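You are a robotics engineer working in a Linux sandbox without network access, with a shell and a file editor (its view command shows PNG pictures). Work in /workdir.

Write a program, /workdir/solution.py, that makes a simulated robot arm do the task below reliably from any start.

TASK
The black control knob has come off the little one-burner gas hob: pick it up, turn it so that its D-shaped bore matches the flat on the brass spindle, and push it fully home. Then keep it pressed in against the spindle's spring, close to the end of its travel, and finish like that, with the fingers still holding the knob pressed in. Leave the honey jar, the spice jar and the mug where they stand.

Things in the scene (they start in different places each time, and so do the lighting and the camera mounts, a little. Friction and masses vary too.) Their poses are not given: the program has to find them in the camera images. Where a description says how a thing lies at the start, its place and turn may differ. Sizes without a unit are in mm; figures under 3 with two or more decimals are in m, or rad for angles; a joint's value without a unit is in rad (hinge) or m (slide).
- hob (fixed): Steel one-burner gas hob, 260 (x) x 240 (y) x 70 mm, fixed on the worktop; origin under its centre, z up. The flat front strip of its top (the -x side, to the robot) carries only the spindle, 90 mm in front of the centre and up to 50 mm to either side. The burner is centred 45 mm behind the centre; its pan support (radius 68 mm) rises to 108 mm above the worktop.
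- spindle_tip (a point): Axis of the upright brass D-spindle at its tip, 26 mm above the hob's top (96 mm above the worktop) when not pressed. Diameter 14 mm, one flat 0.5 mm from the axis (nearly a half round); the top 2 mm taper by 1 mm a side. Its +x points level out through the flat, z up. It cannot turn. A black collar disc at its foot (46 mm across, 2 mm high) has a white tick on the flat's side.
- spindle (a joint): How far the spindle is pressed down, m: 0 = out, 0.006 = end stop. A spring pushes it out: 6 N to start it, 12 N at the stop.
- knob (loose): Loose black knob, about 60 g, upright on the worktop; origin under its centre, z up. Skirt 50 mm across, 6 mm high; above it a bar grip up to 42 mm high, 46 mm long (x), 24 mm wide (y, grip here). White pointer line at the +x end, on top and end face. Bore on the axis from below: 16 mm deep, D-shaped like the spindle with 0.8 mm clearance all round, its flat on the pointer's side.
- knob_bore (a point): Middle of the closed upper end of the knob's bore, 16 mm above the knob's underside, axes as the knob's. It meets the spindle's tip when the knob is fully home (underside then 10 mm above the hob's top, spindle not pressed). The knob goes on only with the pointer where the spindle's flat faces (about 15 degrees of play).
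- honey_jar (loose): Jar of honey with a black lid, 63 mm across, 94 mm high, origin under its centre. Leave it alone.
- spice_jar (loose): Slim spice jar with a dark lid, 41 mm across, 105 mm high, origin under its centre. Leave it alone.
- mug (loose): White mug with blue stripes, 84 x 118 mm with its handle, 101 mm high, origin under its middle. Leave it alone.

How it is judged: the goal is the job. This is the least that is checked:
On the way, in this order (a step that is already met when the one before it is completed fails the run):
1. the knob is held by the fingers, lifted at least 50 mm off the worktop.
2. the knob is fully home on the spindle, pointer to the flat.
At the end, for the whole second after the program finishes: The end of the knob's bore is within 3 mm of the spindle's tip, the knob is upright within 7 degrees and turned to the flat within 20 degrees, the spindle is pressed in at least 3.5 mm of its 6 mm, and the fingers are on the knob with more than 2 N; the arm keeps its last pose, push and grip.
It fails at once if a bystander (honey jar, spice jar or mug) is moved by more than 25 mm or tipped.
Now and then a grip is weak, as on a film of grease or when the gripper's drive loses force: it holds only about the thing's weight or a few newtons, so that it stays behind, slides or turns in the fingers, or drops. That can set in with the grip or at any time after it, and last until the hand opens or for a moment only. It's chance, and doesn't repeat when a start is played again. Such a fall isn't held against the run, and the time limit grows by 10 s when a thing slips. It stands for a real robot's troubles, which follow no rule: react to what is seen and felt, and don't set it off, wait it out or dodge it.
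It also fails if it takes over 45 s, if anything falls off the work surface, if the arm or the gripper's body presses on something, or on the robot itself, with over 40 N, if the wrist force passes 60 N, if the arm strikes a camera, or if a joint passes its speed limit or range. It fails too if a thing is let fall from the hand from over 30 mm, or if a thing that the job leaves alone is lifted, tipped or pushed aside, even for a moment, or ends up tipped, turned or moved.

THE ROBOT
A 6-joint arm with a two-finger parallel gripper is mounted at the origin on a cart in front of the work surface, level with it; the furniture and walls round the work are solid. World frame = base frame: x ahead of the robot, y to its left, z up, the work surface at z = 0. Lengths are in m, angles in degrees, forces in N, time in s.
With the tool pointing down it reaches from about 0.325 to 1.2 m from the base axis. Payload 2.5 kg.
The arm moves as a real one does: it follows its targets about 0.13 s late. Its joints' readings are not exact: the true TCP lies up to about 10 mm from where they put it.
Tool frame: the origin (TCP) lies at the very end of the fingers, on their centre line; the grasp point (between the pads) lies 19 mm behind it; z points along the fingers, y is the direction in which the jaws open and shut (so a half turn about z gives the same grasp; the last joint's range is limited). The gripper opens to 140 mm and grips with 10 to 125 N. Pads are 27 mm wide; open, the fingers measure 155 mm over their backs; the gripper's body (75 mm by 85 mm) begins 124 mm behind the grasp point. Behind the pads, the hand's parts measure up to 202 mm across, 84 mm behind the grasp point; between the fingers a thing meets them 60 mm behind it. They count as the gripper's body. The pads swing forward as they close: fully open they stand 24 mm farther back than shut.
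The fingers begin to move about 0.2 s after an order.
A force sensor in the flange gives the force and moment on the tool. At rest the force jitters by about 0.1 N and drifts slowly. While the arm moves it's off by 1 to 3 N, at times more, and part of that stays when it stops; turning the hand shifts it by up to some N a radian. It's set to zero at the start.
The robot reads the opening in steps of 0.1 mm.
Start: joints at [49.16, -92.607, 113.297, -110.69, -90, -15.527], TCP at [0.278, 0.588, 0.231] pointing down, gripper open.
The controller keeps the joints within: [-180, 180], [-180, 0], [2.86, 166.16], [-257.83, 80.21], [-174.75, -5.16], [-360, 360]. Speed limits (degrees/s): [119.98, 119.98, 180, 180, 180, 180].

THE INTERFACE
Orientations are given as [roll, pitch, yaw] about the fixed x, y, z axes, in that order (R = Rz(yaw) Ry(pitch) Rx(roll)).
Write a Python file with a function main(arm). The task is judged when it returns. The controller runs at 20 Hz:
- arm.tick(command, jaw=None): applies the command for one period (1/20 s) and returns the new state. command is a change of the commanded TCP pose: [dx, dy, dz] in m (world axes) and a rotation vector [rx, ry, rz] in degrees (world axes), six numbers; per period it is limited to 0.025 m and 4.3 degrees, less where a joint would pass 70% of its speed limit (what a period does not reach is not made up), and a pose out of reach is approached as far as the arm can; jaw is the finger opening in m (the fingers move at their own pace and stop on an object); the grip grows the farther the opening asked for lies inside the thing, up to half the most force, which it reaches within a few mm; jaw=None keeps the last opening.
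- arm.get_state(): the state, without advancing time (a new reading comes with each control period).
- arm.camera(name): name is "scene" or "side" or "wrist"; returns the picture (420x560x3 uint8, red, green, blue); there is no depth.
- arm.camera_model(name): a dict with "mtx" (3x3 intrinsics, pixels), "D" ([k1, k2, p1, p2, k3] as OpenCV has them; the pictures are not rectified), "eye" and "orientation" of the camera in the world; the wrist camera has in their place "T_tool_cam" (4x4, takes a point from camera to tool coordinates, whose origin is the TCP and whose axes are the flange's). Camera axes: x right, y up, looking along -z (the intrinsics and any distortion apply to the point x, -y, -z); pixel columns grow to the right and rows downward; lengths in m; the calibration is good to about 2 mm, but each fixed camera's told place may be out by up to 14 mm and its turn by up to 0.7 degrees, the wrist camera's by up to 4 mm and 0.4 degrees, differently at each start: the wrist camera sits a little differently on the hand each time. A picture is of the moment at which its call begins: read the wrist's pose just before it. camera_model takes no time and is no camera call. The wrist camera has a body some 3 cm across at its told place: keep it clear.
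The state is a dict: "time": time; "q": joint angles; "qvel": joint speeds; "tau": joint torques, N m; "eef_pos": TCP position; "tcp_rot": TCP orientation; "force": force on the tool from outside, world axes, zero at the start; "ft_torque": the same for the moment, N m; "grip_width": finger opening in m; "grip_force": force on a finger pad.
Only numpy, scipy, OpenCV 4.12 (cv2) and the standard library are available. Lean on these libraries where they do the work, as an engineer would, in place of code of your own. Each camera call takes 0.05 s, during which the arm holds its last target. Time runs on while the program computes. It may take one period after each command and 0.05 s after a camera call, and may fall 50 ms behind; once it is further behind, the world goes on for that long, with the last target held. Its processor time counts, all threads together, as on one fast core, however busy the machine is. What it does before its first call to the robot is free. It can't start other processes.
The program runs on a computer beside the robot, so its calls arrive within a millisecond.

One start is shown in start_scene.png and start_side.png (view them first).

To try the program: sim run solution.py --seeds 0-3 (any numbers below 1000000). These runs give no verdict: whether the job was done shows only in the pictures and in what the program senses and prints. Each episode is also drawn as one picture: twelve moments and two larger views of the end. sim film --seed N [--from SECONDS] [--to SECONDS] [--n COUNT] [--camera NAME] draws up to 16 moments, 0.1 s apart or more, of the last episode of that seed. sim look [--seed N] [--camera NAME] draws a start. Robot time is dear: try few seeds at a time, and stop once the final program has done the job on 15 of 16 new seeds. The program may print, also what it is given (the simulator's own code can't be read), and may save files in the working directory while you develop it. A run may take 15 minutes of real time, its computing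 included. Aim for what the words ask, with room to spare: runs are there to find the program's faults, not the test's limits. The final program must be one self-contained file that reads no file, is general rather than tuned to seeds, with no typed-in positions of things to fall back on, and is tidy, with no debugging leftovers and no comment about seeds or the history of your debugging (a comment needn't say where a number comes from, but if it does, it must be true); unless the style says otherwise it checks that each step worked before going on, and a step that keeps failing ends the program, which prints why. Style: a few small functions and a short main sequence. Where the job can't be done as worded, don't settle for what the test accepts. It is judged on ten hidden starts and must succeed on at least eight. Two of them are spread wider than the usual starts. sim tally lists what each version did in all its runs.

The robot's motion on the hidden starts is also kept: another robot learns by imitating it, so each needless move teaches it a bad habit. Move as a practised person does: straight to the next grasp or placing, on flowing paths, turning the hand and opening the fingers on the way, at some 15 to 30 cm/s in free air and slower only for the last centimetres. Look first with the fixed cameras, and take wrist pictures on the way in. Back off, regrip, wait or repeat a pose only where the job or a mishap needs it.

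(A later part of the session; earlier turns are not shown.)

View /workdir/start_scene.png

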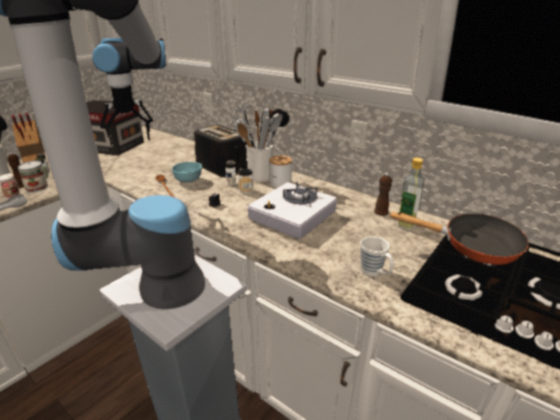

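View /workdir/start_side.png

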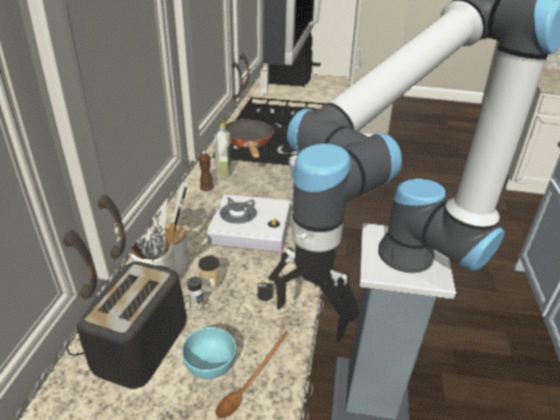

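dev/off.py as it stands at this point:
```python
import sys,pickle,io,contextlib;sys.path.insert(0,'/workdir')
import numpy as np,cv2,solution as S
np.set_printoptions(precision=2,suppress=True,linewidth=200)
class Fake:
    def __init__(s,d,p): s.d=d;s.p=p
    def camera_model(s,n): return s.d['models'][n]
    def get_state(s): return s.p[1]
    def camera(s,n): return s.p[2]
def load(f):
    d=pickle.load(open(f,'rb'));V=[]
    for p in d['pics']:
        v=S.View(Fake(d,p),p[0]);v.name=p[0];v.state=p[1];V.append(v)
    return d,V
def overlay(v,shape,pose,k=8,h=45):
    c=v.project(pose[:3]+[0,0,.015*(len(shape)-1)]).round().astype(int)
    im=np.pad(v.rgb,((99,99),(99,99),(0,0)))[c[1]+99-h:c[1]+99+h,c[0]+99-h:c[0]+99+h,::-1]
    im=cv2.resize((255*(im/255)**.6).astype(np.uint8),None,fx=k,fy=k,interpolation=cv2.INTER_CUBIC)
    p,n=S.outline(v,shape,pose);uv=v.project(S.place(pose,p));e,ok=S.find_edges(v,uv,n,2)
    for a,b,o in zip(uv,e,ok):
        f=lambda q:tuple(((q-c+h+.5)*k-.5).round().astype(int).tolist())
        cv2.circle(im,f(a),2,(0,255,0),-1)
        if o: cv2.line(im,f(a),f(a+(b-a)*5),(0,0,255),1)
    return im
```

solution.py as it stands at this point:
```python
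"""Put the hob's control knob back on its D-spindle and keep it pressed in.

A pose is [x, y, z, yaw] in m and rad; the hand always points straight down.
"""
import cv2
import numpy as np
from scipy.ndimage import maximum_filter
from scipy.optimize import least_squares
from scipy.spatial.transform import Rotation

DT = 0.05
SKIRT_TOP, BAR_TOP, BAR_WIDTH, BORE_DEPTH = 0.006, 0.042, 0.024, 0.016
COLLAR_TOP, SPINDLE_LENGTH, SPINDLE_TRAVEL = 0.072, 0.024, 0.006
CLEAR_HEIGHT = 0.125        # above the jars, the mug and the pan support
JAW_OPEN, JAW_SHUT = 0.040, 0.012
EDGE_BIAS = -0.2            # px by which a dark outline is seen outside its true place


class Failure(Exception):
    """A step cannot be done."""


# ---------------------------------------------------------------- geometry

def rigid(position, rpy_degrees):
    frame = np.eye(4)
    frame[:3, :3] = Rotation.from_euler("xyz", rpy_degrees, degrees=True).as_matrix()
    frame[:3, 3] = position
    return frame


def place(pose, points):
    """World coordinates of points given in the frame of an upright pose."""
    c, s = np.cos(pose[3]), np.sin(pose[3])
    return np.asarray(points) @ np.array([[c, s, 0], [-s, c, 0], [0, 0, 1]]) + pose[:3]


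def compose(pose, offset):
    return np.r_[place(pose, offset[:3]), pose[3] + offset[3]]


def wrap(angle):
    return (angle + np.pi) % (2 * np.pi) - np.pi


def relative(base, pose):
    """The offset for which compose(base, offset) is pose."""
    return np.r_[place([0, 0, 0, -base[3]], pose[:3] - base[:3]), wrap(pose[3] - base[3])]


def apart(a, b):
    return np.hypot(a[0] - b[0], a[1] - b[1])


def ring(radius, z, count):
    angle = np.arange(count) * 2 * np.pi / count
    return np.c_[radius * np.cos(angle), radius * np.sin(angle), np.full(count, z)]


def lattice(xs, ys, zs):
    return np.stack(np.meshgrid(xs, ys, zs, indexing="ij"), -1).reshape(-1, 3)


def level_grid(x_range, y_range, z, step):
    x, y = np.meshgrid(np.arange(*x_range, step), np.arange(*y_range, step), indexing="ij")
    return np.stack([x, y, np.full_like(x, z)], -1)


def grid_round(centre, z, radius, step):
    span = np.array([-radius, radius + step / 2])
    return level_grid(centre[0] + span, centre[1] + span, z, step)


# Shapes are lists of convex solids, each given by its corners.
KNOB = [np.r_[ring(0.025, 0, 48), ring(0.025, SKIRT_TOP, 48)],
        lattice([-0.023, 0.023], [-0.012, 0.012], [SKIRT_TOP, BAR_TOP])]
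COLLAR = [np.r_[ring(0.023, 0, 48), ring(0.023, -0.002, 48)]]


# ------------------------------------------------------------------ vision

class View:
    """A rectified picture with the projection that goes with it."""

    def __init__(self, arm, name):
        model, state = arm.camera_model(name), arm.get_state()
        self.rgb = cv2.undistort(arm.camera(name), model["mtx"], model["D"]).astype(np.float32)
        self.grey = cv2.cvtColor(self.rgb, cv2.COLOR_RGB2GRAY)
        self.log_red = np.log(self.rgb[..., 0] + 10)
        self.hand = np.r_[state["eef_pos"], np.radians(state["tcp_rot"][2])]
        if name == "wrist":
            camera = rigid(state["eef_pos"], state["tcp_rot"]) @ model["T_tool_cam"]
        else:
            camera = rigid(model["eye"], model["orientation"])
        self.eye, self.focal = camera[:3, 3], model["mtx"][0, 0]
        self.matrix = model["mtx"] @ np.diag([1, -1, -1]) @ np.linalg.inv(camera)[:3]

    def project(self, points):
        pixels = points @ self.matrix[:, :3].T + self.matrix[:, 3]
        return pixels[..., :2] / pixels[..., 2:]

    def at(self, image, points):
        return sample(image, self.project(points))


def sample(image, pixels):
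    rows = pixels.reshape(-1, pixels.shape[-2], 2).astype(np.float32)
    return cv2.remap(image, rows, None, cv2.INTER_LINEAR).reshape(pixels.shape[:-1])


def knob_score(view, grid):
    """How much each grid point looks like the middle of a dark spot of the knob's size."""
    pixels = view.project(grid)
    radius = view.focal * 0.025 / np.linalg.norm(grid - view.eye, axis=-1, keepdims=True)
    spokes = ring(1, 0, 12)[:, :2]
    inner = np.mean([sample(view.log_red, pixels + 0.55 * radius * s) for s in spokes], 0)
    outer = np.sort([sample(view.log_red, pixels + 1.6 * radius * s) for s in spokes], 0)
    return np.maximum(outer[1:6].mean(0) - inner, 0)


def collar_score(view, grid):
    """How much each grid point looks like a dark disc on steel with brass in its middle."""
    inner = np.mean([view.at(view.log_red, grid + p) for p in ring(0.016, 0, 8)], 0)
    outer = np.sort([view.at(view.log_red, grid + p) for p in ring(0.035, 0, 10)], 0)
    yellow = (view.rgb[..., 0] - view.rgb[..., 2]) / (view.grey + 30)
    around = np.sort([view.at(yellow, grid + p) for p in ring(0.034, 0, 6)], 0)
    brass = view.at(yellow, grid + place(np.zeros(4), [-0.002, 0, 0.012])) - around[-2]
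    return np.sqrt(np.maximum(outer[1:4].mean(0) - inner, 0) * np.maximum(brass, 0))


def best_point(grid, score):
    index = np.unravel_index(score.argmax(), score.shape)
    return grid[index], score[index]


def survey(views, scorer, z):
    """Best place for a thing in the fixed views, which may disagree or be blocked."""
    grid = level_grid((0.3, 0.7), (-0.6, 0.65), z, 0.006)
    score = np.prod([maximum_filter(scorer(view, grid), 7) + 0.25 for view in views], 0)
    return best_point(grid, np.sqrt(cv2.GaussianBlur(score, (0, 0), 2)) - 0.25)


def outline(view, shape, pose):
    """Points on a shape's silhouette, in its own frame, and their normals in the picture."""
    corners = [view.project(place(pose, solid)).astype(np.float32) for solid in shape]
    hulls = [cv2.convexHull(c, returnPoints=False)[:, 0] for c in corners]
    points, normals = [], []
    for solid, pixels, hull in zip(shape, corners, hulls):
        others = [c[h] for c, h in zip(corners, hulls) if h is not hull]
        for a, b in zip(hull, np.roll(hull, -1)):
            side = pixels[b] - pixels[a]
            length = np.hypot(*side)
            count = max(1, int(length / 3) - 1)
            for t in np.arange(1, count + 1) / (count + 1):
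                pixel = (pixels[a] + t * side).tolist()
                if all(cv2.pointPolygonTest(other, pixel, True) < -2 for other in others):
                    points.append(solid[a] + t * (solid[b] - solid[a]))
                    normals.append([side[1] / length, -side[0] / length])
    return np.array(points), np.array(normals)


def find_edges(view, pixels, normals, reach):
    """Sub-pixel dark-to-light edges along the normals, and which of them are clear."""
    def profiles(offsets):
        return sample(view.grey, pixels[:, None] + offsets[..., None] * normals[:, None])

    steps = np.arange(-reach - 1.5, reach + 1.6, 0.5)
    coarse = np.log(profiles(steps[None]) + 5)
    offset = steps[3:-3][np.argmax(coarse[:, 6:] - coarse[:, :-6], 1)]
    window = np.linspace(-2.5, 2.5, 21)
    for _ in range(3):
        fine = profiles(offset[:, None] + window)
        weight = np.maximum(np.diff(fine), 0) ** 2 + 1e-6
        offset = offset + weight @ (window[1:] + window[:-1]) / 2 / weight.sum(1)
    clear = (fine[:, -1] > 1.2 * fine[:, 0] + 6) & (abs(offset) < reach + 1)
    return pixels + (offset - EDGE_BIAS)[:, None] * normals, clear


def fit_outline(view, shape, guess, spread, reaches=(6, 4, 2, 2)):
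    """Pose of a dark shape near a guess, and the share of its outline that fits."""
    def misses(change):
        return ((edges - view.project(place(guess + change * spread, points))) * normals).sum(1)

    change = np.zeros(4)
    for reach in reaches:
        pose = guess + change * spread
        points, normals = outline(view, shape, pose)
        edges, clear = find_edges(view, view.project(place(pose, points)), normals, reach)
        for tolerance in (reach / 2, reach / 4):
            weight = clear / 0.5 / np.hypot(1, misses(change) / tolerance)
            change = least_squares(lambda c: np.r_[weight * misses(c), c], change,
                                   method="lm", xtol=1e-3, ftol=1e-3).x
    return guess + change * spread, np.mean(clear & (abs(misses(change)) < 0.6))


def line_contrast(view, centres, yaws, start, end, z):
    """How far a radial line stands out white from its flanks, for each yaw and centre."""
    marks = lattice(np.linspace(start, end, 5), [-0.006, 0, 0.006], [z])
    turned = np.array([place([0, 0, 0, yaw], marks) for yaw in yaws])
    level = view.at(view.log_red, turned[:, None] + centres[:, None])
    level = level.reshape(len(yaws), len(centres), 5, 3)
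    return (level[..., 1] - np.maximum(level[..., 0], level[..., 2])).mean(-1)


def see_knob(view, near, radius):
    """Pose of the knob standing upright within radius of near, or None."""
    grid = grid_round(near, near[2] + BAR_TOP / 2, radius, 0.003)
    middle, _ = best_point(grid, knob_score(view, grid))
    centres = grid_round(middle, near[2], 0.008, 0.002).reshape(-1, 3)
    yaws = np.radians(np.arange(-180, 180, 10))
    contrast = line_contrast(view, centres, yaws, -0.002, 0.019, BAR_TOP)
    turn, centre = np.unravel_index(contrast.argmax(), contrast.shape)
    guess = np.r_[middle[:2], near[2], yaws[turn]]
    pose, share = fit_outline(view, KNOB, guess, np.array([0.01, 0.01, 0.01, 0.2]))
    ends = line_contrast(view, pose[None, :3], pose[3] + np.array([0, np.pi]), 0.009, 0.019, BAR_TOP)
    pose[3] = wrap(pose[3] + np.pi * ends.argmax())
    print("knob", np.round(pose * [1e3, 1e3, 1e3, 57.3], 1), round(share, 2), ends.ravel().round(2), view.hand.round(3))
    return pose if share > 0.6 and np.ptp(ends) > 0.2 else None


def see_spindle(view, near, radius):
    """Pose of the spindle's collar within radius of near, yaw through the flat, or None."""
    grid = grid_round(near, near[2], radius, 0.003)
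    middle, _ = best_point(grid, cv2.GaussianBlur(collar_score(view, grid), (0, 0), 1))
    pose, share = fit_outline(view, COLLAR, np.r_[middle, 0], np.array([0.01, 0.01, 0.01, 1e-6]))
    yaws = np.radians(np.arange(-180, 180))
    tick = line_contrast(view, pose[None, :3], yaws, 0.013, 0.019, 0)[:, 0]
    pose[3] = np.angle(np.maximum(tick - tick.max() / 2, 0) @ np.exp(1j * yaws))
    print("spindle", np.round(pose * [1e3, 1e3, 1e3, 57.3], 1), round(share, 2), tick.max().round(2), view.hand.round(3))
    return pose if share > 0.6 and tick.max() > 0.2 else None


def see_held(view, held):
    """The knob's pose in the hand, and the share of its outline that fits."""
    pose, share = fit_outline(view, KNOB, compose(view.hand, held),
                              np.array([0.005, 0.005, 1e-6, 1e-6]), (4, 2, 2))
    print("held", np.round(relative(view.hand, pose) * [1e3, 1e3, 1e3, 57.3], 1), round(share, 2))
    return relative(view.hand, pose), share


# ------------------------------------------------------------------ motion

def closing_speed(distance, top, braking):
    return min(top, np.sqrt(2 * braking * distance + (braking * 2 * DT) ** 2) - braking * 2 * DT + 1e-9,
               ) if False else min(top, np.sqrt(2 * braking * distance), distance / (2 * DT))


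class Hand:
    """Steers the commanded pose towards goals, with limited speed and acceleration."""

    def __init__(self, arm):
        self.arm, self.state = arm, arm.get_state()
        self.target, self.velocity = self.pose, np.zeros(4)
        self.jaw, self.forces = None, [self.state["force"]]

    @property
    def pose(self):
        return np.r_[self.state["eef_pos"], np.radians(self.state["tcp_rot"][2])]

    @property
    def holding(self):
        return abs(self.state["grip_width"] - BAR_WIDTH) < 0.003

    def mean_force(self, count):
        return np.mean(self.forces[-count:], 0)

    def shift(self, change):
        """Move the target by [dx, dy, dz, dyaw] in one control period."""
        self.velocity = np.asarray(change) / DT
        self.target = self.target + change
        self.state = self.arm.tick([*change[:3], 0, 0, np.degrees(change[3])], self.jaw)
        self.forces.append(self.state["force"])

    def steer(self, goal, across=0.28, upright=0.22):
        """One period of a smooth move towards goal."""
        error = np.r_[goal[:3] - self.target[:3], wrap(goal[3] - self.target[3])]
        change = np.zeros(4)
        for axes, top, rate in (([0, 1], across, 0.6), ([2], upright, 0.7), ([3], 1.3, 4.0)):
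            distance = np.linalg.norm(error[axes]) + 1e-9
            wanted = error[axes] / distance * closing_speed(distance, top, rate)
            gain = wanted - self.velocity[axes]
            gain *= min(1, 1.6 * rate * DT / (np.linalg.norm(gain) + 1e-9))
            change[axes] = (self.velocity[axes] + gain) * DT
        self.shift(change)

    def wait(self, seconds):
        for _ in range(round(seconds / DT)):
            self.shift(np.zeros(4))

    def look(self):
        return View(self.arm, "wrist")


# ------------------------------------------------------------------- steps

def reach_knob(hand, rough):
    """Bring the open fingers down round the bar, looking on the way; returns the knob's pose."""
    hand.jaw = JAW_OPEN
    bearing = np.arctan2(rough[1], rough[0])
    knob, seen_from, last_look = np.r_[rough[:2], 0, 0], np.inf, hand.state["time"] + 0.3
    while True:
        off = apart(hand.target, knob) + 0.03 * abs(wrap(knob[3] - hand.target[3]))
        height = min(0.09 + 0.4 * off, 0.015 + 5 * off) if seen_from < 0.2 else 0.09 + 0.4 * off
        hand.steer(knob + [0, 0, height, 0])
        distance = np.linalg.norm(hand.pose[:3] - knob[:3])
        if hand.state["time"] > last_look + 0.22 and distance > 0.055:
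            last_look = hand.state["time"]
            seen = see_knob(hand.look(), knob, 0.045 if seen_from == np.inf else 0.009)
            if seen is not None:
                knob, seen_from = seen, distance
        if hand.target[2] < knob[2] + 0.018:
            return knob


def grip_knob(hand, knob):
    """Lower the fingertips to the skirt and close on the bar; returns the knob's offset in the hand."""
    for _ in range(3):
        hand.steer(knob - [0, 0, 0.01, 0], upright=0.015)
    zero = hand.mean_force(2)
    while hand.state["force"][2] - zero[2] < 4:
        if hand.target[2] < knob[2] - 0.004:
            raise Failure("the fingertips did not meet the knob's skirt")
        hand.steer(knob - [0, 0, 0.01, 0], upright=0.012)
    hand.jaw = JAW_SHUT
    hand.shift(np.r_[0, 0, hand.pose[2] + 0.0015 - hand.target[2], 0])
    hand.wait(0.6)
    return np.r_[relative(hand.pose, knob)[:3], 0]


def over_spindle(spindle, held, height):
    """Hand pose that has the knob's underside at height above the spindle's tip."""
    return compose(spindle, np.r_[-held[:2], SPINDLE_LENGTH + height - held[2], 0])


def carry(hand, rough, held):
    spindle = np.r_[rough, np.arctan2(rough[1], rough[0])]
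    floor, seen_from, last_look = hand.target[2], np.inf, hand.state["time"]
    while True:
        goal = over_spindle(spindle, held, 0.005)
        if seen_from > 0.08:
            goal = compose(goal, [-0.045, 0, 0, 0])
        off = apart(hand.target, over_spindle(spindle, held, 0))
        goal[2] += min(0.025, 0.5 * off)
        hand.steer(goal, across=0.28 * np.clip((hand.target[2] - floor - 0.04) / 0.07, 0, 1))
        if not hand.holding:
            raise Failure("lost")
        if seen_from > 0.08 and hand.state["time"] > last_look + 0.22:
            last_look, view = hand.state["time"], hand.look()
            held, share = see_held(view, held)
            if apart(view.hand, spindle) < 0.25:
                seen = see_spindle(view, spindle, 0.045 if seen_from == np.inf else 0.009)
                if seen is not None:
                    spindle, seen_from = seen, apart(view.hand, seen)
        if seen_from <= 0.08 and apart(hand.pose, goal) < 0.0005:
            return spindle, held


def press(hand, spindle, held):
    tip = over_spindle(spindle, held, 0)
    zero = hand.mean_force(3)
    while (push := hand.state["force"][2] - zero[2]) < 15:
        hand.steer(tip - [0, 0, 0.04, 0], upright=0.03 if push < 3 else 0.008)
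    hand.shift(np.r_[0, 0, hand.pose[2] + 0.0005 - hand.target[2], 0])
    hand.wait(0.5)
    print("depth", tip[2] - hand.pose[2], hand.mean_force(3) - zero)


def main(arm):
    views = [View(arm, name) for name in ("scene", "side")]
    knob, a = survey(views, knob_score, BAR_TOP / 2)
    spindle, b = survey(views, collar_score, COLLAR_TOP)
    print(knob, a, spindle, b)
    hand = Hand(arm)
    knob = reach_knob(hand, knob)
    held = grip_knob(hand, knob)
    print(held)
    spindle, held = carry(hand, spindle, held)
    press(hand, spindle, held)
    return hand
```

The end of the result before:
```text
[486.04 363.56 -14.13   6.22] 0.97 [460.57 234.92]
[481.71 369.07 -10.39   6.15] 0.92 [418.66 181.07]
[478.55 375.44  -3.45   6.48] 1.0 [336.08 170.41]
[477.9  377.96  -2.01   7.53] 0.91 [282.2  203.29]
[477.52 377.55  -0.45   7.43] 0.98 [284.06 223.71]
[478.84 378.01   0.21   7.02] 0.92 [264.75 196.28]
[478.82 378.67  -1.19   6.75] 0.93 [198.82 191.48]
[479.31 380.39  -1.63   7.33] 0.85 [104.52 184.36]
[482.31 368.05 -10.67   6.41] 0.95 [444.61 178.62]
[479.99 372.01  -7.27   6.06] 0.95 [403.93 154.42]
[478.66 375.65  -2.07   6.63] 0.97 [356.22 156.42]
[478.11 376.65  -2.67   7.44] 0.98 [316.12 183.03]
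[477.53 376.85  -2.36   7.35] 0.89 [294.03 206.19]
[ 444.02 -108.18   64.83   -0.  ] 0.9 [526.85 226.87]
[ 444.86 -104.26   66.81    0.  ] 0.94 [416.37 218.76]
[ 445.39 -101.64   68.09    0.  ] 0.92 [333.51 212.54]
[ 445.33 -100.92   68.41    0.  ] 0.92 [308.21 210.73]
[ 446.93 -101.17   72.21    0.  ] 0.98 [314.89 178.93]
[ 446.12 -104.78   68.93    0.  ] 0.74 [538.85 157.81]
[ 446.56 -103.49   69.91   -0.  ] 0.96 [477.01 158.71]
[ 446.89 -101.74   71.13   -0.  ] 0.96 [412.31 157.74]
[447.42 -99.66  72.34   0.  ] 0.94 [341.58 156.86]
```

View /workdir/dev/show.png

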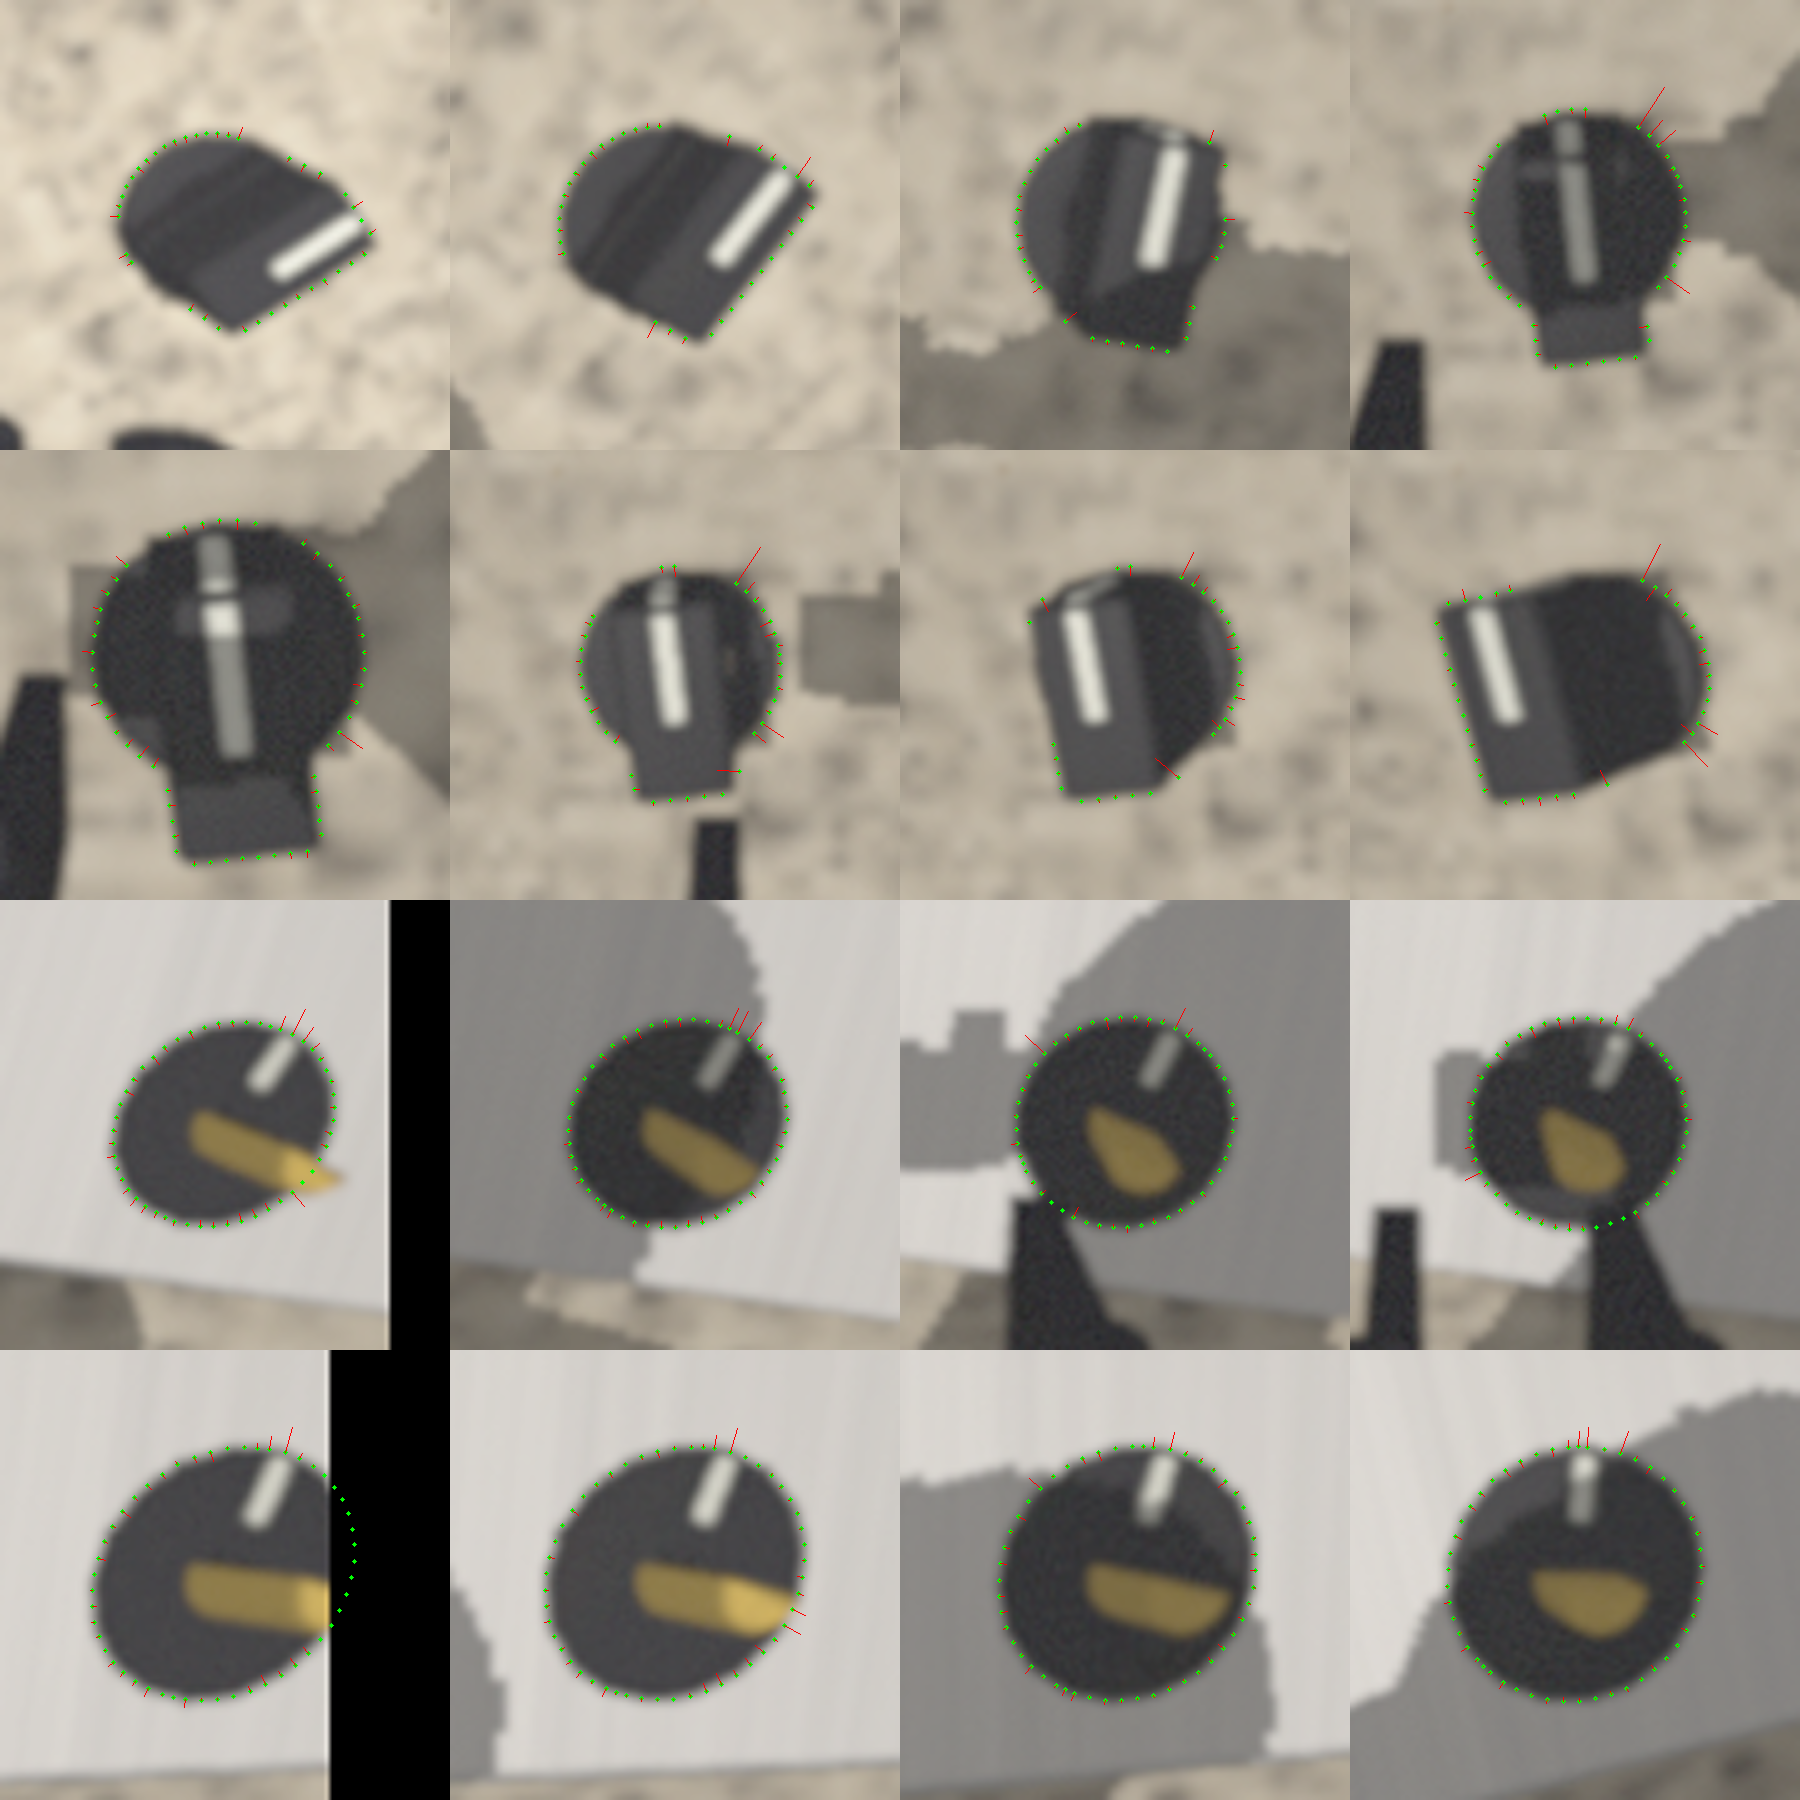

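```bash
cd /workdir; cat > dev/t5.py <<'E'
from off import *
from scipy.optimize import least_squares
from scipy.spatial.transform import Rotation as Ro
S.EDGE_BIAS=0
d,V=load('dev/p1.pkl');d2,V2=load('dev/r_3128.pkl')
K=[V[3+i] for i in(0,1,2,3,4,5,7,8,9)]+V2[2:7];C=[V[3+i] for i in(9,10,11,12,14)]+V2[-4:]
obs=[]
for k,(L,sh,g,sp) in enumerate(((K,S.KNOB,[.479,.376,0,.12],.2),(C,S.COLLAR,[.447,-.101,.072,0],1e-6))):
  for v in L:
    p,s=S.fit_outline(v,sh,np.array(g),np.array([.01,.01,.02,sp]))
    m,n=S.outline(v,sh,p);e,ok=S.find_edges(v,v.project(S.place(p,m)),n,2)
    obs.append((k,v,m[ok],n[ok],e[ok],np.linalg.inv(S.rigid(v.state['eef_pos'],v.state['tcp_rot']))))
M=d['models']['wrist'];Tc=np.linalg.inv(M['T_tool_cam']);Km=M['mtx']
names='kx ky kz kyaw cx cy cz bk bc wx wy wz tx ty f k1 sk sc'.split()
def res(x):
    o=[]
    for k,v,m,n,e,Ti in obs:
        pose=np.r_[x[:3]/1e3,x[3]/57.3] if k==0 else np.r_[x[4:7]/1e3,0]
        X=S.place(pose,m*(1+x[16+k]/100))@Ti[:3,:3].T+Ti[:3,3]+[x[12]/1e3,x[13]/1e3,0]
        X=Ro.from_rotvec(x[9:12],degrees=True).apply(X@Tc[:3,:3].T+Tc[:3,3])
        u=np.c_[X[:,0],-X[:,1]]/-X[:,2:];u=u*(1+x[14]/100+x[15]/100*(u**2).sum(1,keepdims=True))*Km[0,0]+Km[:2,2]
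        o.append(((e-u)*n).sum(1)-x[7+k])
    return o
x0=np.r_[479,376,0,7,447,-101,72,np.zeros(11)]
for free in([7,8],[7,8,9,10,11,12,13],[7,8,9,10,11,12,13,14,15],[7,8,9,10,11,12,13,16,17]):
    fr=list(range(7))+free
    def full(y): x=x0.copy();x[fr]=y;return x
    r=least_squares(lambda y:np.concatenate(res(full(y))),x0[fr],loss='cauchy',f_scale=.3)
    print(round(r.cost,1),{names[i]:round(float(y),2) for i,y in zip(fr,r.x)});print(np.array([np.median(abs(a)) for a in res(full(r.x))]))
E
python3 dev/t5.py
```

```text
43.8 {'kx': 479.58, 'ky': 377.55, 'kz': 5.55, 'kyaw': 6.59, 'cx': 447.35, 'cy': -100.39, 'cz': 74.84, 'bk': -0.58, 'bc': -0.44}
[0.87 0.7  0.16 0.39 0.39 0.2  0.27 0.4  0.99 0.8  0.5  0.24 0.18 0.15 0.4  0.14 0.14 0.21 0.36 0.18 0.24 0.19 0.89]
28.6 {'kx': 482.68, 'ky': 376.71, 'kz': 3.23, 'kyaw': 6.79, 'cx': 451.14, 'cy': -101.44, 'cz': 76.16, 'bk': -0.43, 'bc': -0.45, 'wx': 0.2, 'wy': 0.13, 'wz': -0.04, 'tx': -4.64, 'ty': -0.27}
[0.44 0.25 0.09 0.23 0.21 0.19 0.25 0.25 0.36 0.24 0.26 0.15 0.16 0.11 0.41 0.18 0.16 0.25 0.13 0.18 0.32 0.19 0.2 ]
25.9 {'kx': 483.36, 'ky': 376.97, 'kz': 9.71, 'kyaw': 6.89, 'cx': 451.5, 'cy': -101.24, 'cz': 82.09, 'bk': -0.49, 'bc': -0.51, 'wx': 0.07, 'wy': 0.08, 'wz': -0.0, 'tx': -2.96, 'ty': -0.47, 'f': -1.75, 'k1': -0.65}
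[0.46 0.22 0.19 0.2  0.17 0.18 0.33 0.29 0.28 0.2  0.27 0.2  0.17 0.14 0.18 0.15 0.16 0.21 0.15 0.19 0.2  0.13 0.22]
28.1 {'kx': 482.71, 'ky': 376.73, 'kz': 3.21, 'kyaw': 6.78, 'cx': 451.13, 'cy': -101.44, 'cz': 76.15, 'bk': -0.42, 'bc': -1.38, 'wx': 0.18, 'wy': 0.14, 'wz': -0.03, 'tx': -4.59, 'ty': -0.25, 'sk': -0.05, 'sc': 3.84}
[0.45 0.24 0.09 0.23 0.22 0.19 0.25 0.24 0.39 0.24 0.25 0.15 0.16 0.11 0.42 0.13 0.19 0.26 0.12 0.17 0.3  0.19 0.17]
```

```bash
cd /workdir; sed -i 's/^obs=\[\]/obs=[]\nfor v in K+C: v.grey=255*(v.grey\/255)**float(sys.argv[1])*1.5/; s/^for free in.*/for free in([7,8,9,10,11,12,13],[7,8,9,10,11,12,13,14,15]):/' dev/t5.py; for g in 1.5 2.2; do python3 dev/t5.py $g; done; python3 - <<'E'
import cv2,numpy as np
# edge profile of the finger's long straight edge in several starts
from scipy.optimize import least_squares
from scipy.special import ndtr
for s in range(0,24):
    g=cv2.imread(f'/workdir/dev/look/wrist_{s}.png')[...,1].astype(float)
    r=[]
    rows=np.arange(262,280);P=[];X=[]
    # inner edge of the right pad's slanted side
    xs=[]
    for y in rows+8:
        l=g[y,385:450];k=np.argmin(np.diff(l));xs.append(385+k+.5)
    c=np.polyfit(rows+8,xs,1)
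    Y,Xx=np.mgrid[270:288,385:450];dist=(Xx-np.polyval(c,Y))/np.hypot(1,c[0]);m=abs(dist)<4.5
    f=lambda p:(p[0]**p[4]+(p[1]**p[4]-p[0]**p[4])*ndtr(-(dist[m]-p[2]-p[5]*(Y[m]-279))/p[3]))**(1/p[4])-g[Y[m],Xx[m]]
    q=least_squares(f,[20,180,0,1,1.2,0],bounds=([1,1,-3,.3,.2,-1],[255,300,3,3,4,1]));print(s,q.x.round(2),q.fun.std().round(1))
E
```

```text
30.1 {'kx': 482.71, 'ky': 376.67, 'kz': 3.51, 'kyaw': 6.77, 'cx': 451.1, 'cy': -101.49, 'cz': 76.15, 'bk': -0.23, 'bc': -0.18, 'wx': 0.17, 'wy': 0.16, 'wz': -0.01, 'tx': -4.51, 'ty': -0.19}
[0.36 0.23 0.08 0.2  0.22 0.19 0.26 0.4  0.56 0.22 0.25 0.17 0.17 0.12 0.44 0.17 0.21 0.25 0.15 0.17 0.26 0.22 0.2 ]
27.9 {'kx': 483.28, 'ky': 376.98, 'kz': 9.6, 'kyaw': 6.91, 'cx': 451.35, 'cy': -101.29, 'cz': 81.6, 'bk': -0.26, 'bc': -0.19, 'wx': 0.03, 'wy': 0.09, 'wz': 0.01, 'tx': -2.72, 'ty': -0.37, 'f': -1.76, 'k1': -0.37}
[0.38 0.2  0.14 0.16 0.17 0.18 0.31 0.41 0.32 0.22 0.26 0.24 0.16 0.11 0.2  0.14 0.17 0.21 0.14 0.17 0.18 0.16 0.2 ]
32.7 {'kx': 482.79, 'ky': 376.64, 'kz': 3.9, 'kyaw': 6.74, 'cx': 451.1, 'cy': -101.51, 'cz': 76.38, 'bk': -0.01, 'bc': 0.11, 'wx': 0.14, 'wy': 0.19, 'wz': 0.01, 'tx': -4.34, 'ty': -0.05}
[0.33 0.16 0.11 0.15 0.17 0.17 0.23 0.51 0.99 0.2  0.19 0.2  0.17 0.14 0.42 0.18 0.19 0.2  0.15 0.18 0.22 0.2  0.22]
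31.9 {'kx': 483.14, 'ky': 376.86, 'kz': 7.74, 'kyaw': 6.86, 'cx': 451.25, 'cy': -101.37, 'cz': 79.86, 'bk': -0.03, 'bc': 0.1, 'wx': 0.04, 'wy': 0.14, 'wz': 0.03, 'tx': -3.15, 'ty': -0.24, 'f': -1.15, 'k1': -0.21}
[0.29 0.18 0.13 0.15 0.15 0.17 0.27 0.5  0.87 0.22 0.21 0.24 0.17 0.15 0.44 0.16 0.18 0.2  0.14 0.21 0.14 0.16 0.2 ]
0 [ 2.156e+01  1.776e+02 -5.500e-01  9.300e-01  2.330e+00  1.000e-02] 12.6
1 [5.7760e+01 1.7006e+02 3.2000e-01 9.3000e-01 2.3000e-01 2.0000e-02] 8.8
2 [ 1.8330e+01  1.7061e+02  4.9000e-01  1.3100e+00  4.1000e-01 -4.0000e-02] 16.4
3 [ 24.25 209.08  -3.     3.     1.29   0.3 ] 29.9
4 [ 43.59 188.46  -0.26   0.92   2.08   0.  ] 8.2
5 [ 1.6120e+01  2.2656e+02 -8.6000e-01  7.3000e-01  4.0000e+00  1.0000e-02] 7.8
6 [ 16.9  200.97  -0.92   0.75   4.    -0.  ] 11.3
7 [ 1.8040e+01  2.0572e+02 -9.5000e-01  7.3000e-01  4.0000e+00 -1.0000e-02] 10.3
8 [ 1.7400e+01  1.9164e+02  1.0000e-01  1.0700e+00  9.5000e-01 -5.0000e-02] 20.1
9 [ 5.6030e+01  1.9509e+02 -5.0000e-02  9.2000e-01  1.2100e+00  0.0000e+00] 8.1
10 [ 2.2700e+01  1.7835e+02 -7.2000e-01  7.3000e-01  4.0000e+00  1.0000e-02] 9.2
11 [ 1.8970e+01  1.7574e+02 -1.0100e+00  7.9000e-01  4.0000e+00 -1.0000e-02] 13.1
12 [ 19.13 218.32  -0.88   0.73   4.     0.  ] 8.2
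13 [ 4.4660e+01  1.9199e+02 -6.7000e-01  9.4000e-01  2.9600e+00  9.0000e-02] 19.5
14 [ 5.2770e+01  1.0774e+02  2.7000e-01  1.5100e+00  2.0000e-01 -3.0000e-02] 10.2
15 [5.3210e+01 1.8664e+02 1.3000e-01 9.3000e-01 9.4000e-01 2.0000e-02] 9.3
16 [ 62.28 159.25  -1.84   1.8    0.2   -0.41] 19.9
17 [ 1.8710e+01  1.9684e+02 -9.5000e-01  7.5000e-01  4.0000e+00 -1.0000e-02] 7.8
18 [2.148e+01 8.830e+01 3.100e-01 1.290e+00 2.000e-01 4.000e-02] 8.7
19 [ 23.57 209.28  -0.87   0.72   4.    -0.  ] 9.1
20 [ 2.8400e+01  1.7485e+02 -2.7000e-01  9.1000e-01  1.7500e+00 -1.0000e-02] 8.4
21 [ 1.7190e+01  2.1205e+02 -9.2000e-01  7.5000e-01  4.0000e+00  1.0000e-02] 8.1
22 [ 1.7190e+01  1.9105e+02 -5.9000e-01  9.4000e-01  2.0400e+00 -8.0000e-02] 19.0
23 [ 22.12 182.25   0.21   1.17   0.87  -0.  ] 15.5
```

```bash
cd /workdir; python3 - <<'E'
import re
s=open('solution.py').read()
s=s.replace('EDGE_BIAS = -0.2            # px by which a dark outline is seen outside its true place\n','')
s=s.replace('''        fine = profiles(offset[:, None] + window)
        weight = np.maximum(np.diff(fine), 0) ** 2 + 1e-6''','''        fine = profiles(offset[:, None] + window)
        weight = np.maximum(np.diff(fine ** 2.2), 0) ** 2 + 1e-6    # blur is even in linear light''')
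s=s.replace('(offset - EDGE_BIAS)[:, None]','offset[:, None]')
a=s.index('def place(');b=s.index('def compose')
s=s[:a]+'''def place(pose, points):
    """World coordinates of points given in the frame of a pose; a fifth entry is its pitch."""
    turn = Rotation.from_euler("ZY", [pose[3], pose[4] if len(pose) > 4 else 0])
    return np.asarray(points) @ turn.as_matrix().T + pose[:3]


'''+s[b:]
s=s.replace('change = np.zeros(4)\n    for reach','change = np.zeros(len(guess))\n    for reach')
a=s.index('def see_held');b=s.index('# ------------------------------------------------------------------ motion')
s=s[:a]+'''def see_held(view, held):
    """The knob's pose in the hand, and the share of its outline that fits."""
    pose, share = fit_outline(view, KNOB, np.r_[compose(view.hand, held), 0],
                              np.array([0.005, 0.005, 0.002, 1e-6, 0.03]), (4, 2, 2))
    print("held", np.round(relative(view.hand, pose) * [1e3, 1e3, 1e3, 57.3], 1), np.degrees(pose[4]).round(1), round(share, 2))
    return relative(view.hand, pose), share


'''+s[b:]
a=s.index('    return min(top, np.sqrt(2 * braking * distance +');b=s.index('class Hand')
s=s[:a]+'    return min(top, np.sqrt(2 * braking * distance), distance / (2 * DT))\n\n\n'+s[b:]
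s=s.replace("seen_from > 0.08 and hand.state[\"time\"] > last_look + 0.22:","seen_from > 0.08 and hand.state[\"time\"] > last_look + 0.22 and hand.pose[2] > 0.05:")
a=s.index('def press(');b=s.index('def main')
s=s[:a]+'''def lower(hand, zero, speed, limit, floor):
    """Go down, giving way to side forces, until the push reaches limit; False at floor height."""
    while (force := hand.state["force"] - zero)[2] < limit:
        if hand.pose[2] < floor:
            return False
        side = np.linalg.norm(force[:2]) + 1e-9
        give = force[:2] / side * min(4e-5 * max(side - 1, 0), 0.0004)
        hand.shift(np.r_[give, -speed * DT, 0])
    return True


def feel_for_bore(hand, zero):
    """Slide the knob in a spiral over the pressed spindle until that springs into the bore."""
    centre, angle = hand.target.copy(), 1.0
    while (radius := 0.0012 * angle / (2 * np.pi)) < 0.005:
        angle += min(0.0005 / radius, 0.8)
        hand.shift(centre + [radius * np.cos(angle), radius * np.sin(angle), 0, 0] - hand.target)
        if hand.state["force"][2] - zero[2] < 3:
            hand.shift(np.r_[hand.pose[:2] - hand.target[:2], 0, 0])
            print("found", radius, (hand.pose - centre) * 1e3)
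            return True
    return False


def press(hand, spindle, held):
    tip = over_spindle(spindle, held, 0)
    hand.tip = tip
    zero = hand.zero = hand.mean_force(3)
    if lower(hand, zero, 0.03, 4, tip[2] - 0.008):
        print("blocked", tip[2] - hand.pose[2])
        hand.wait(0.15)
        feel_for_bore(hand, zero)
    lower(hand, zero, 0.03, 4, tip[2] - 0.03)
    print("home", tip[2] - hand.pose[2])
    lower(hand, zero, 0.008, 15, tip[2] - 0.035)
    hand.shift(np.r_[0, 0, hand.pose[2] + 0.0003 - hand.target[2], 0])
    hand.wait(0.3)
    print("depth", tip[2] - hand.pose[2], hand.mean_force(3) - zero)


'''+s[b:]
open('solution.py','w').write(s)
E
cat > dev/truth.py <<'E'
exec(open('/workdir/dev/rec.py').read())
def extra(r,h):
    place=NS['place'];tip=h.tip
    g=h.target.copy();g[2]+=.012
    for _ in range(10): h.steer(g)
    c=g.copy()
    for ax in (0,1):
        d=place([0,0,0,g[3]],np.eye(3)[ax]);ends=[]
        for sg in(1,-1):
            for _ in range(40):
                h.shift(np.r_[sg*d*.0002,0])
                if -(h.state['force']-h.zero)@d*sg>3: break
            ends.append(h.pose[:3]@d)
        c[:3]+=d*(np.mean(ends)-c[:3]@d)
        for _ in range(6): h.steer(c)
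        print('axis',ax,'play',round((ends[0]-ends[1])*1e3,2),'true-est',round((np.mean(ends)-tip[:3]@d)*1e3,2))
    print('TRUE',c.tolist())
E
sim run dev/truth.py --seeds 0-3
```

```text
seed 0: ran (13.6 s)
  peaks (forces smoothed over 0.04 s; joint_speed as a share of its limit): {'wrist_N': 25.13, 'joint_speed': 0.33}
  printed:
    [0.474 0.39  0.021] 1.2995131 [ 0.444 -0.084  0.072] 0.39358687
    knob [ 4.800e+02  3.735e+02 -4.000e-01  6.400e+00] 0.95 [ 1.27 -0.01] [0.34  0.526 0.187 0.666]
    knob [479.1 375.8   2.1   6.1] 0.97 [ 1.48 -0.02] [0.379 0.485 0.164 0.401]
    knob [479.  377.5   4.9   6.5] 0.97 [ 1.43 -0.2 ] [0.417 0.443 0.142 0.177]
    knob [479.2 377.8   4.6   7.8] 0.95 [ 1.34 -0.08] [0.453 0.405 0.12  0.117]
    knob [479.1 377.4   4.2   7.4] 0.87 [ 1.43 -0.04] [0.475 0.383 0.097 0.128]
    [-2.64595280e-04 -6.47513875e-05 -8.53838081e-03  0.00000000e+00]
    held [ 0.2 -0.1 -8.8  0. ] -0.3 0.61
    held [ 0.1 -0.  -9.1  0. ] -0.5 0.61
    held [ 0.1 -0.1 -8.8  0. ] -0.2 0.61
    held [ 0.1 -0.  -8.3  0. ] 0.3 0.58
    held [ 0.1 -0.1 -8.3  0. ] 0.2 0.58
    held [ 0.  -0.1 -8.8 -0. ] -0.1 0.58
    spindle [ 399.4 -127.5   72.2    0. ] 0.06 0.0 [ 0.438  0.144  0.134 -0.187]
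    held [ 0.1 -0.1 -8.4 -0. ] 0.1 0.61
    spindle [448.  -99.1  77.  -51.2] 0.96 1.56 [ 0.429  0.089  0.135 -0.187]
    held [-0.  -0.1 -8.9 -0. ] -0.2 0.6
    spindle [448.  -99.2  77.4 -48.3] 0.98 1.52 [ 0.423  0.033  0.138 -0.237]
    held [-0.1 -0.2 -9.  -0. ] -0.2 0.63
    spindle [448.5 -98.4  78.6 -25.5] 0.88 1.17 [ 0.421 -0.021  0.14  -0.461]
    held [-0.1 -0.1 -8.9 -0. ] -0.1 0.58
    spindle [448.8 -98.1  78.5 -25.1] 1.0 1.38 [ 0.414 -0.06   0.141 -0.67 ]
    home 0.01980541870984273
    depth 0.023968110940584222 [-1.11197157 -0.09834553 10.60618059]
    axis 0 play 2.08 true-est -1.21
    axis 1 play 2.15 true-est -0.92
    TRUE [0.4474142086768027, -0.09843813520629459, 0.09870089865411355, -0.43832973425462657]
    tag 3128
seed 1: ran (13.35 s)
  peaks (forces smoothed over 0.04 s; joint_speed as a share of its limit): {'wrist_N': 28.79, 'joint_speed': 0.39}
  printed:
    [0.414 0.294 0.021] 1.356868 [ 0.468 -0.018  0.072] 0.5735023
    knob [419.  293.6   2.7  31.7] 0.85 [0.81 0.  ] [0.315 0.508 0.205 0.666]
    knob [419.7 294.3   2.   32.1] 0.83 [0.85 0.  ] [0.339 0.457 0.179 0.451]
    knob [419.9 294.6   3.1  32.3] 0.85 [ 0.92 -0.  ] [0.364 0.407 0.155 0.462]
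    knob [ 416.2  298.4    1.3 -161.6] 0.18 [-0.39 -0.26] [0.389 0.357 0.132 0.551]
    knob [420.6 294.2   4.7  33.1] 0.67 [0.02 1.09] [0.41  0.315 0.111 0.563]
    knob [420.8 294.2   5.   31.9] 0.82 [-0.06  1.1 ] [0.42  0.297 0.08  0.572]
    [-3.21060015e-04  8.85580049e-05 -7.12229944e-03  0.00000000e+00]
    held [ 0.   3.3 -7.9  0. ] 0.9 0.62
    held [ 0.   3.3 -8.2 -0. ] 0.5 0.6
    held [-0.   3.3 -8.2 -0. ] 0.6 0.56
    spindle [421.5  32.6  71.7 130.3] 0.1 0.15 [ 0.422  0.225  0.13  -0.03 ]
    held [-0.   3.3 -8.2 -0. ] 0.6 0.6
    spindle [474.1 -14.   78.2 -56.1] 0.94 0.96 [ 0.422  0.169  0.134 -0.038]
    held [-0.1  3.3 -8.  -0. ] 0.8 0.59
    spindle [474.3 -13.9  79.1 -51. ] 0.98 0.95 [ 0.427  0.114  0.138 -0.088]
    held [-0.   3.3 -8.2 -0. ] 0.4 0.55
    spindle [475.4 -14.   79.3 -19.2] 0.98 0.94 [ 0.437  0.061  0.141 -0.313]
    held [ 0.2  3.4 -8.2 -0. ] 0.2 0.52
    spindle [476.2 -14.3  78.6 -18.3] 0.98 0.96 [ 0.438  0.021  0.141 -0.522]
    home 0.01845586822923903
    depth 0.023591579270481153 [-0.91095581  0.54845292 11.10359532]
    axis 0 play 2.01 true-est -1.33
    axis 1 play 2.26 true-est -0.6
    TRUE [0.4735039993806232, -0.017588939953232113, 0.09853002604302634, -0.32021138263116256]
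    tag 6808
seed 2: ran (13.9 s)
  peaks (forces smoothed over 0.04 s; joint_speed as a share of its limit): {'wrist_N': 21.53, 'joint_speed': 0.39}
  printed:
    [0.402 0.384 0.021] 1.5066955 [ 0.492 -0.09   0.072] 0.49542826
    knob [399.9 360.9   3.3  25.1] 0.81 [ 0.98 -0.03] [0.324 0.513 0.172 0.666]
    knob [394.6 371.   -4.4  21.9] 0.22 [-0.28 -0.64] [0.351 0.463 0.149 0.451]
    knob [400.9 361.7   1.9  22.2] 0.89 [-0.01  1.56] [0.375 0.413 0.128 0.43 ]
    knob [401.1 362.5   2.3  22.4] 0.95 [-0.1   1.53] [0.394 0.376 0.106 0.411]
    knob [401.  363.    1.8  22.2] 0.92 [ 1.53 -0.06] [0.401 0.363 0.068 0.392]
    [-3.04909966e-04 -4.42039136e-07 -1.04190998e-02  0.00000000e+00]
    held [  0.3  -0.2 -10.3  -0. ] -0.6 0.57
    held [ 0.2 -0.2 -9.9 -0. ] 0.0 0.63
    held [ 0.2 -0.2 -9.8 -0. ] -0.1 0.65
    held [ 0.3 -0.2 -9.7 -0. ] 0.2 0.63
    held [ 0.3 -0.2 -9.1 -0. ] 0.6 0.61
    held [ 0.3 -0.2 -9.3 -0. ] 0.5 0.65
    spindle [ 449.  -137.7   70.3    0. ] 0.06 0.0 [ 0.426  0.127  0.135 -0.181]
    held [ 0.3 -0.2 -9.4 -0. ] 0.3 0.61
    spindle [ 487.  -115.4   77.6  -61.2] 0.96 1.62 [ 0.432  0.072  0.135 -0.181]
    held [ 0.3 -0.2 -9.6 -0. ] 0.2 0.61
    spindle [ 487.  -115.4   77.5  -69.1] 0.96 1.55 [ 0.441  0.017  0.139 -0.231]
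    held [ 0.4 -0.1 -9.  -0. ] 0.6 0.53
    spindle [ 487.6 -114.1   77.8  -44. ] 0.92 1.48 [ 0.457 -0.034  0.141 -0.455]
    held [ 0.3 -0.2 -9.2 -0. ] 0.5 0.6
    spindle [ 488.  -113.    77.   -43.7] 0.98 1.39 [ 0.464 -0.07   0.141 -0.685]
    blocked 0.0033748882348423603
    found 0.0001909859317102744 [-0.14760255  0.54359517 -0.15327459  0.17829368]
    home 0.01831193985521569
    depth 0.022889788761685306 [-1.02200294  0.45225586 10.94951662]
    axis 0 play 1.73 true-est -1.38
    axis 1 play 2.16 true-est 1.24
    TRUE [0.48778978524922323, -0.11085443044995609, 0.09865465609936516, -0.7626510156790616]
    tag 5414
seed 3: ran (13.5 s)
  peaks (forces smoothed over 0.04 s; joint_speed as a share of its limit): {'wrist_N': 24.69, 'joint_speed': 0.38}
  printed:
    [0.498 0.228 0.021] 1.7131493 [ 0.45  -0.12   0.072] 0.4846967
    knob [508.6 220.1 -13.5 -12.5] 0.56 [ 0.25 -0.01] [0.324 0.513 0.253 0.666]
    knob [505.6 228.7  -1.1  10.3] 0.97 [ 1.18 -0.02] [0.354 0.465 0.222 0.401]
    knob [505.5 230.7   1.4  10.4] 0.87 [ 1.3  -0.05] [0.383 0.417 0.193 0.191]
    knob [505.5 231.7   3.3  11.4] 1.0 [ 1.18 -0.06] [0.414 0.37  0.169 0.172]
    knob [505.4 232.1   4.2  10.9] 0.94 [ 1.08 -0.08] [0.445 0.324 0.148 0.191]
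    knob [505.6 231.9   3.9  11.5] 0.97 [1.1 0. ] [0.476 0.278 0.127 0.193]
    knob [505.8 232.    4.6  11.1] 1.0 [ 1.17 -0.01] [0.498 0.244 0.106 0.197]
    knob [505.8 231.9   4.3  10.9] 0.98 [ 1.23 -0.03] [0.506 0.233 0.07  0.196]
    [-2.98738090e-04 -2.58159150e-06 -8.03465794e-03  0.00000000e+00]
    held [ 0.5  0.7 -7.9 -0. ] 0.2 0.59
    held [ 0.5  0.7 -7.7 -0. ] 0.1 0.56
    held [ 0.6  0.7 -7.5 -0. ] 0.4 0.57
    held [ 0.6  0.8 -7.3 -0. ] 0.5 0.51
    spindle [480.  -90.   72.  -19.6] 0.0 0.03 [ 0.471  0.112  0.133 -0.26 ]
    held [ 0.7  0.7 -7.1 -0. ] 0.5 0.56
    spindle [ 458.1 -112.2   79.   -61.3] 1.0 1.46 [ 0.455  0.058  0.133 -0.26 ]
    held [ 0.6  0.7 -7.3 -0. ] 0.4 0.57
    spindle [ 458.3 -112.6   79.4  -50.4] 1.0 1.28 [ 0.444  0.004  0.137 -0.31 ]
    held [ 0.5  0.7 -7.9 -0. ] 0.2 0.54
    spindle [ 458.7 -113.1   79.5  -32.3] 0.98 1.02 [ 0.436 -0.046  0.14  -0.535]
    home 0.019833554813479162
    depth 0.02410879029405147 [-1.1321093   0.74576602 11.06550493]
    axis 0 play 1.96 true-est -0.93
    axis 1 play 2.16 true-est -0.29
    TRUE [0.45700436846901765, -0.11314603953264012, 0.09863281798306807, -0.5655389320320694]
    tag 3853
seed 0 drawn, picture: /workdir/pics/film_7_0.png
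seed 1 drawn, picture: /workdir/pics/film_7_1.png
seed 2 drawn, picture: /workdir/pics/film_7_2.png
seed 3 drawn, picture: /workdir/pics/film_7_3.png
4 run
```

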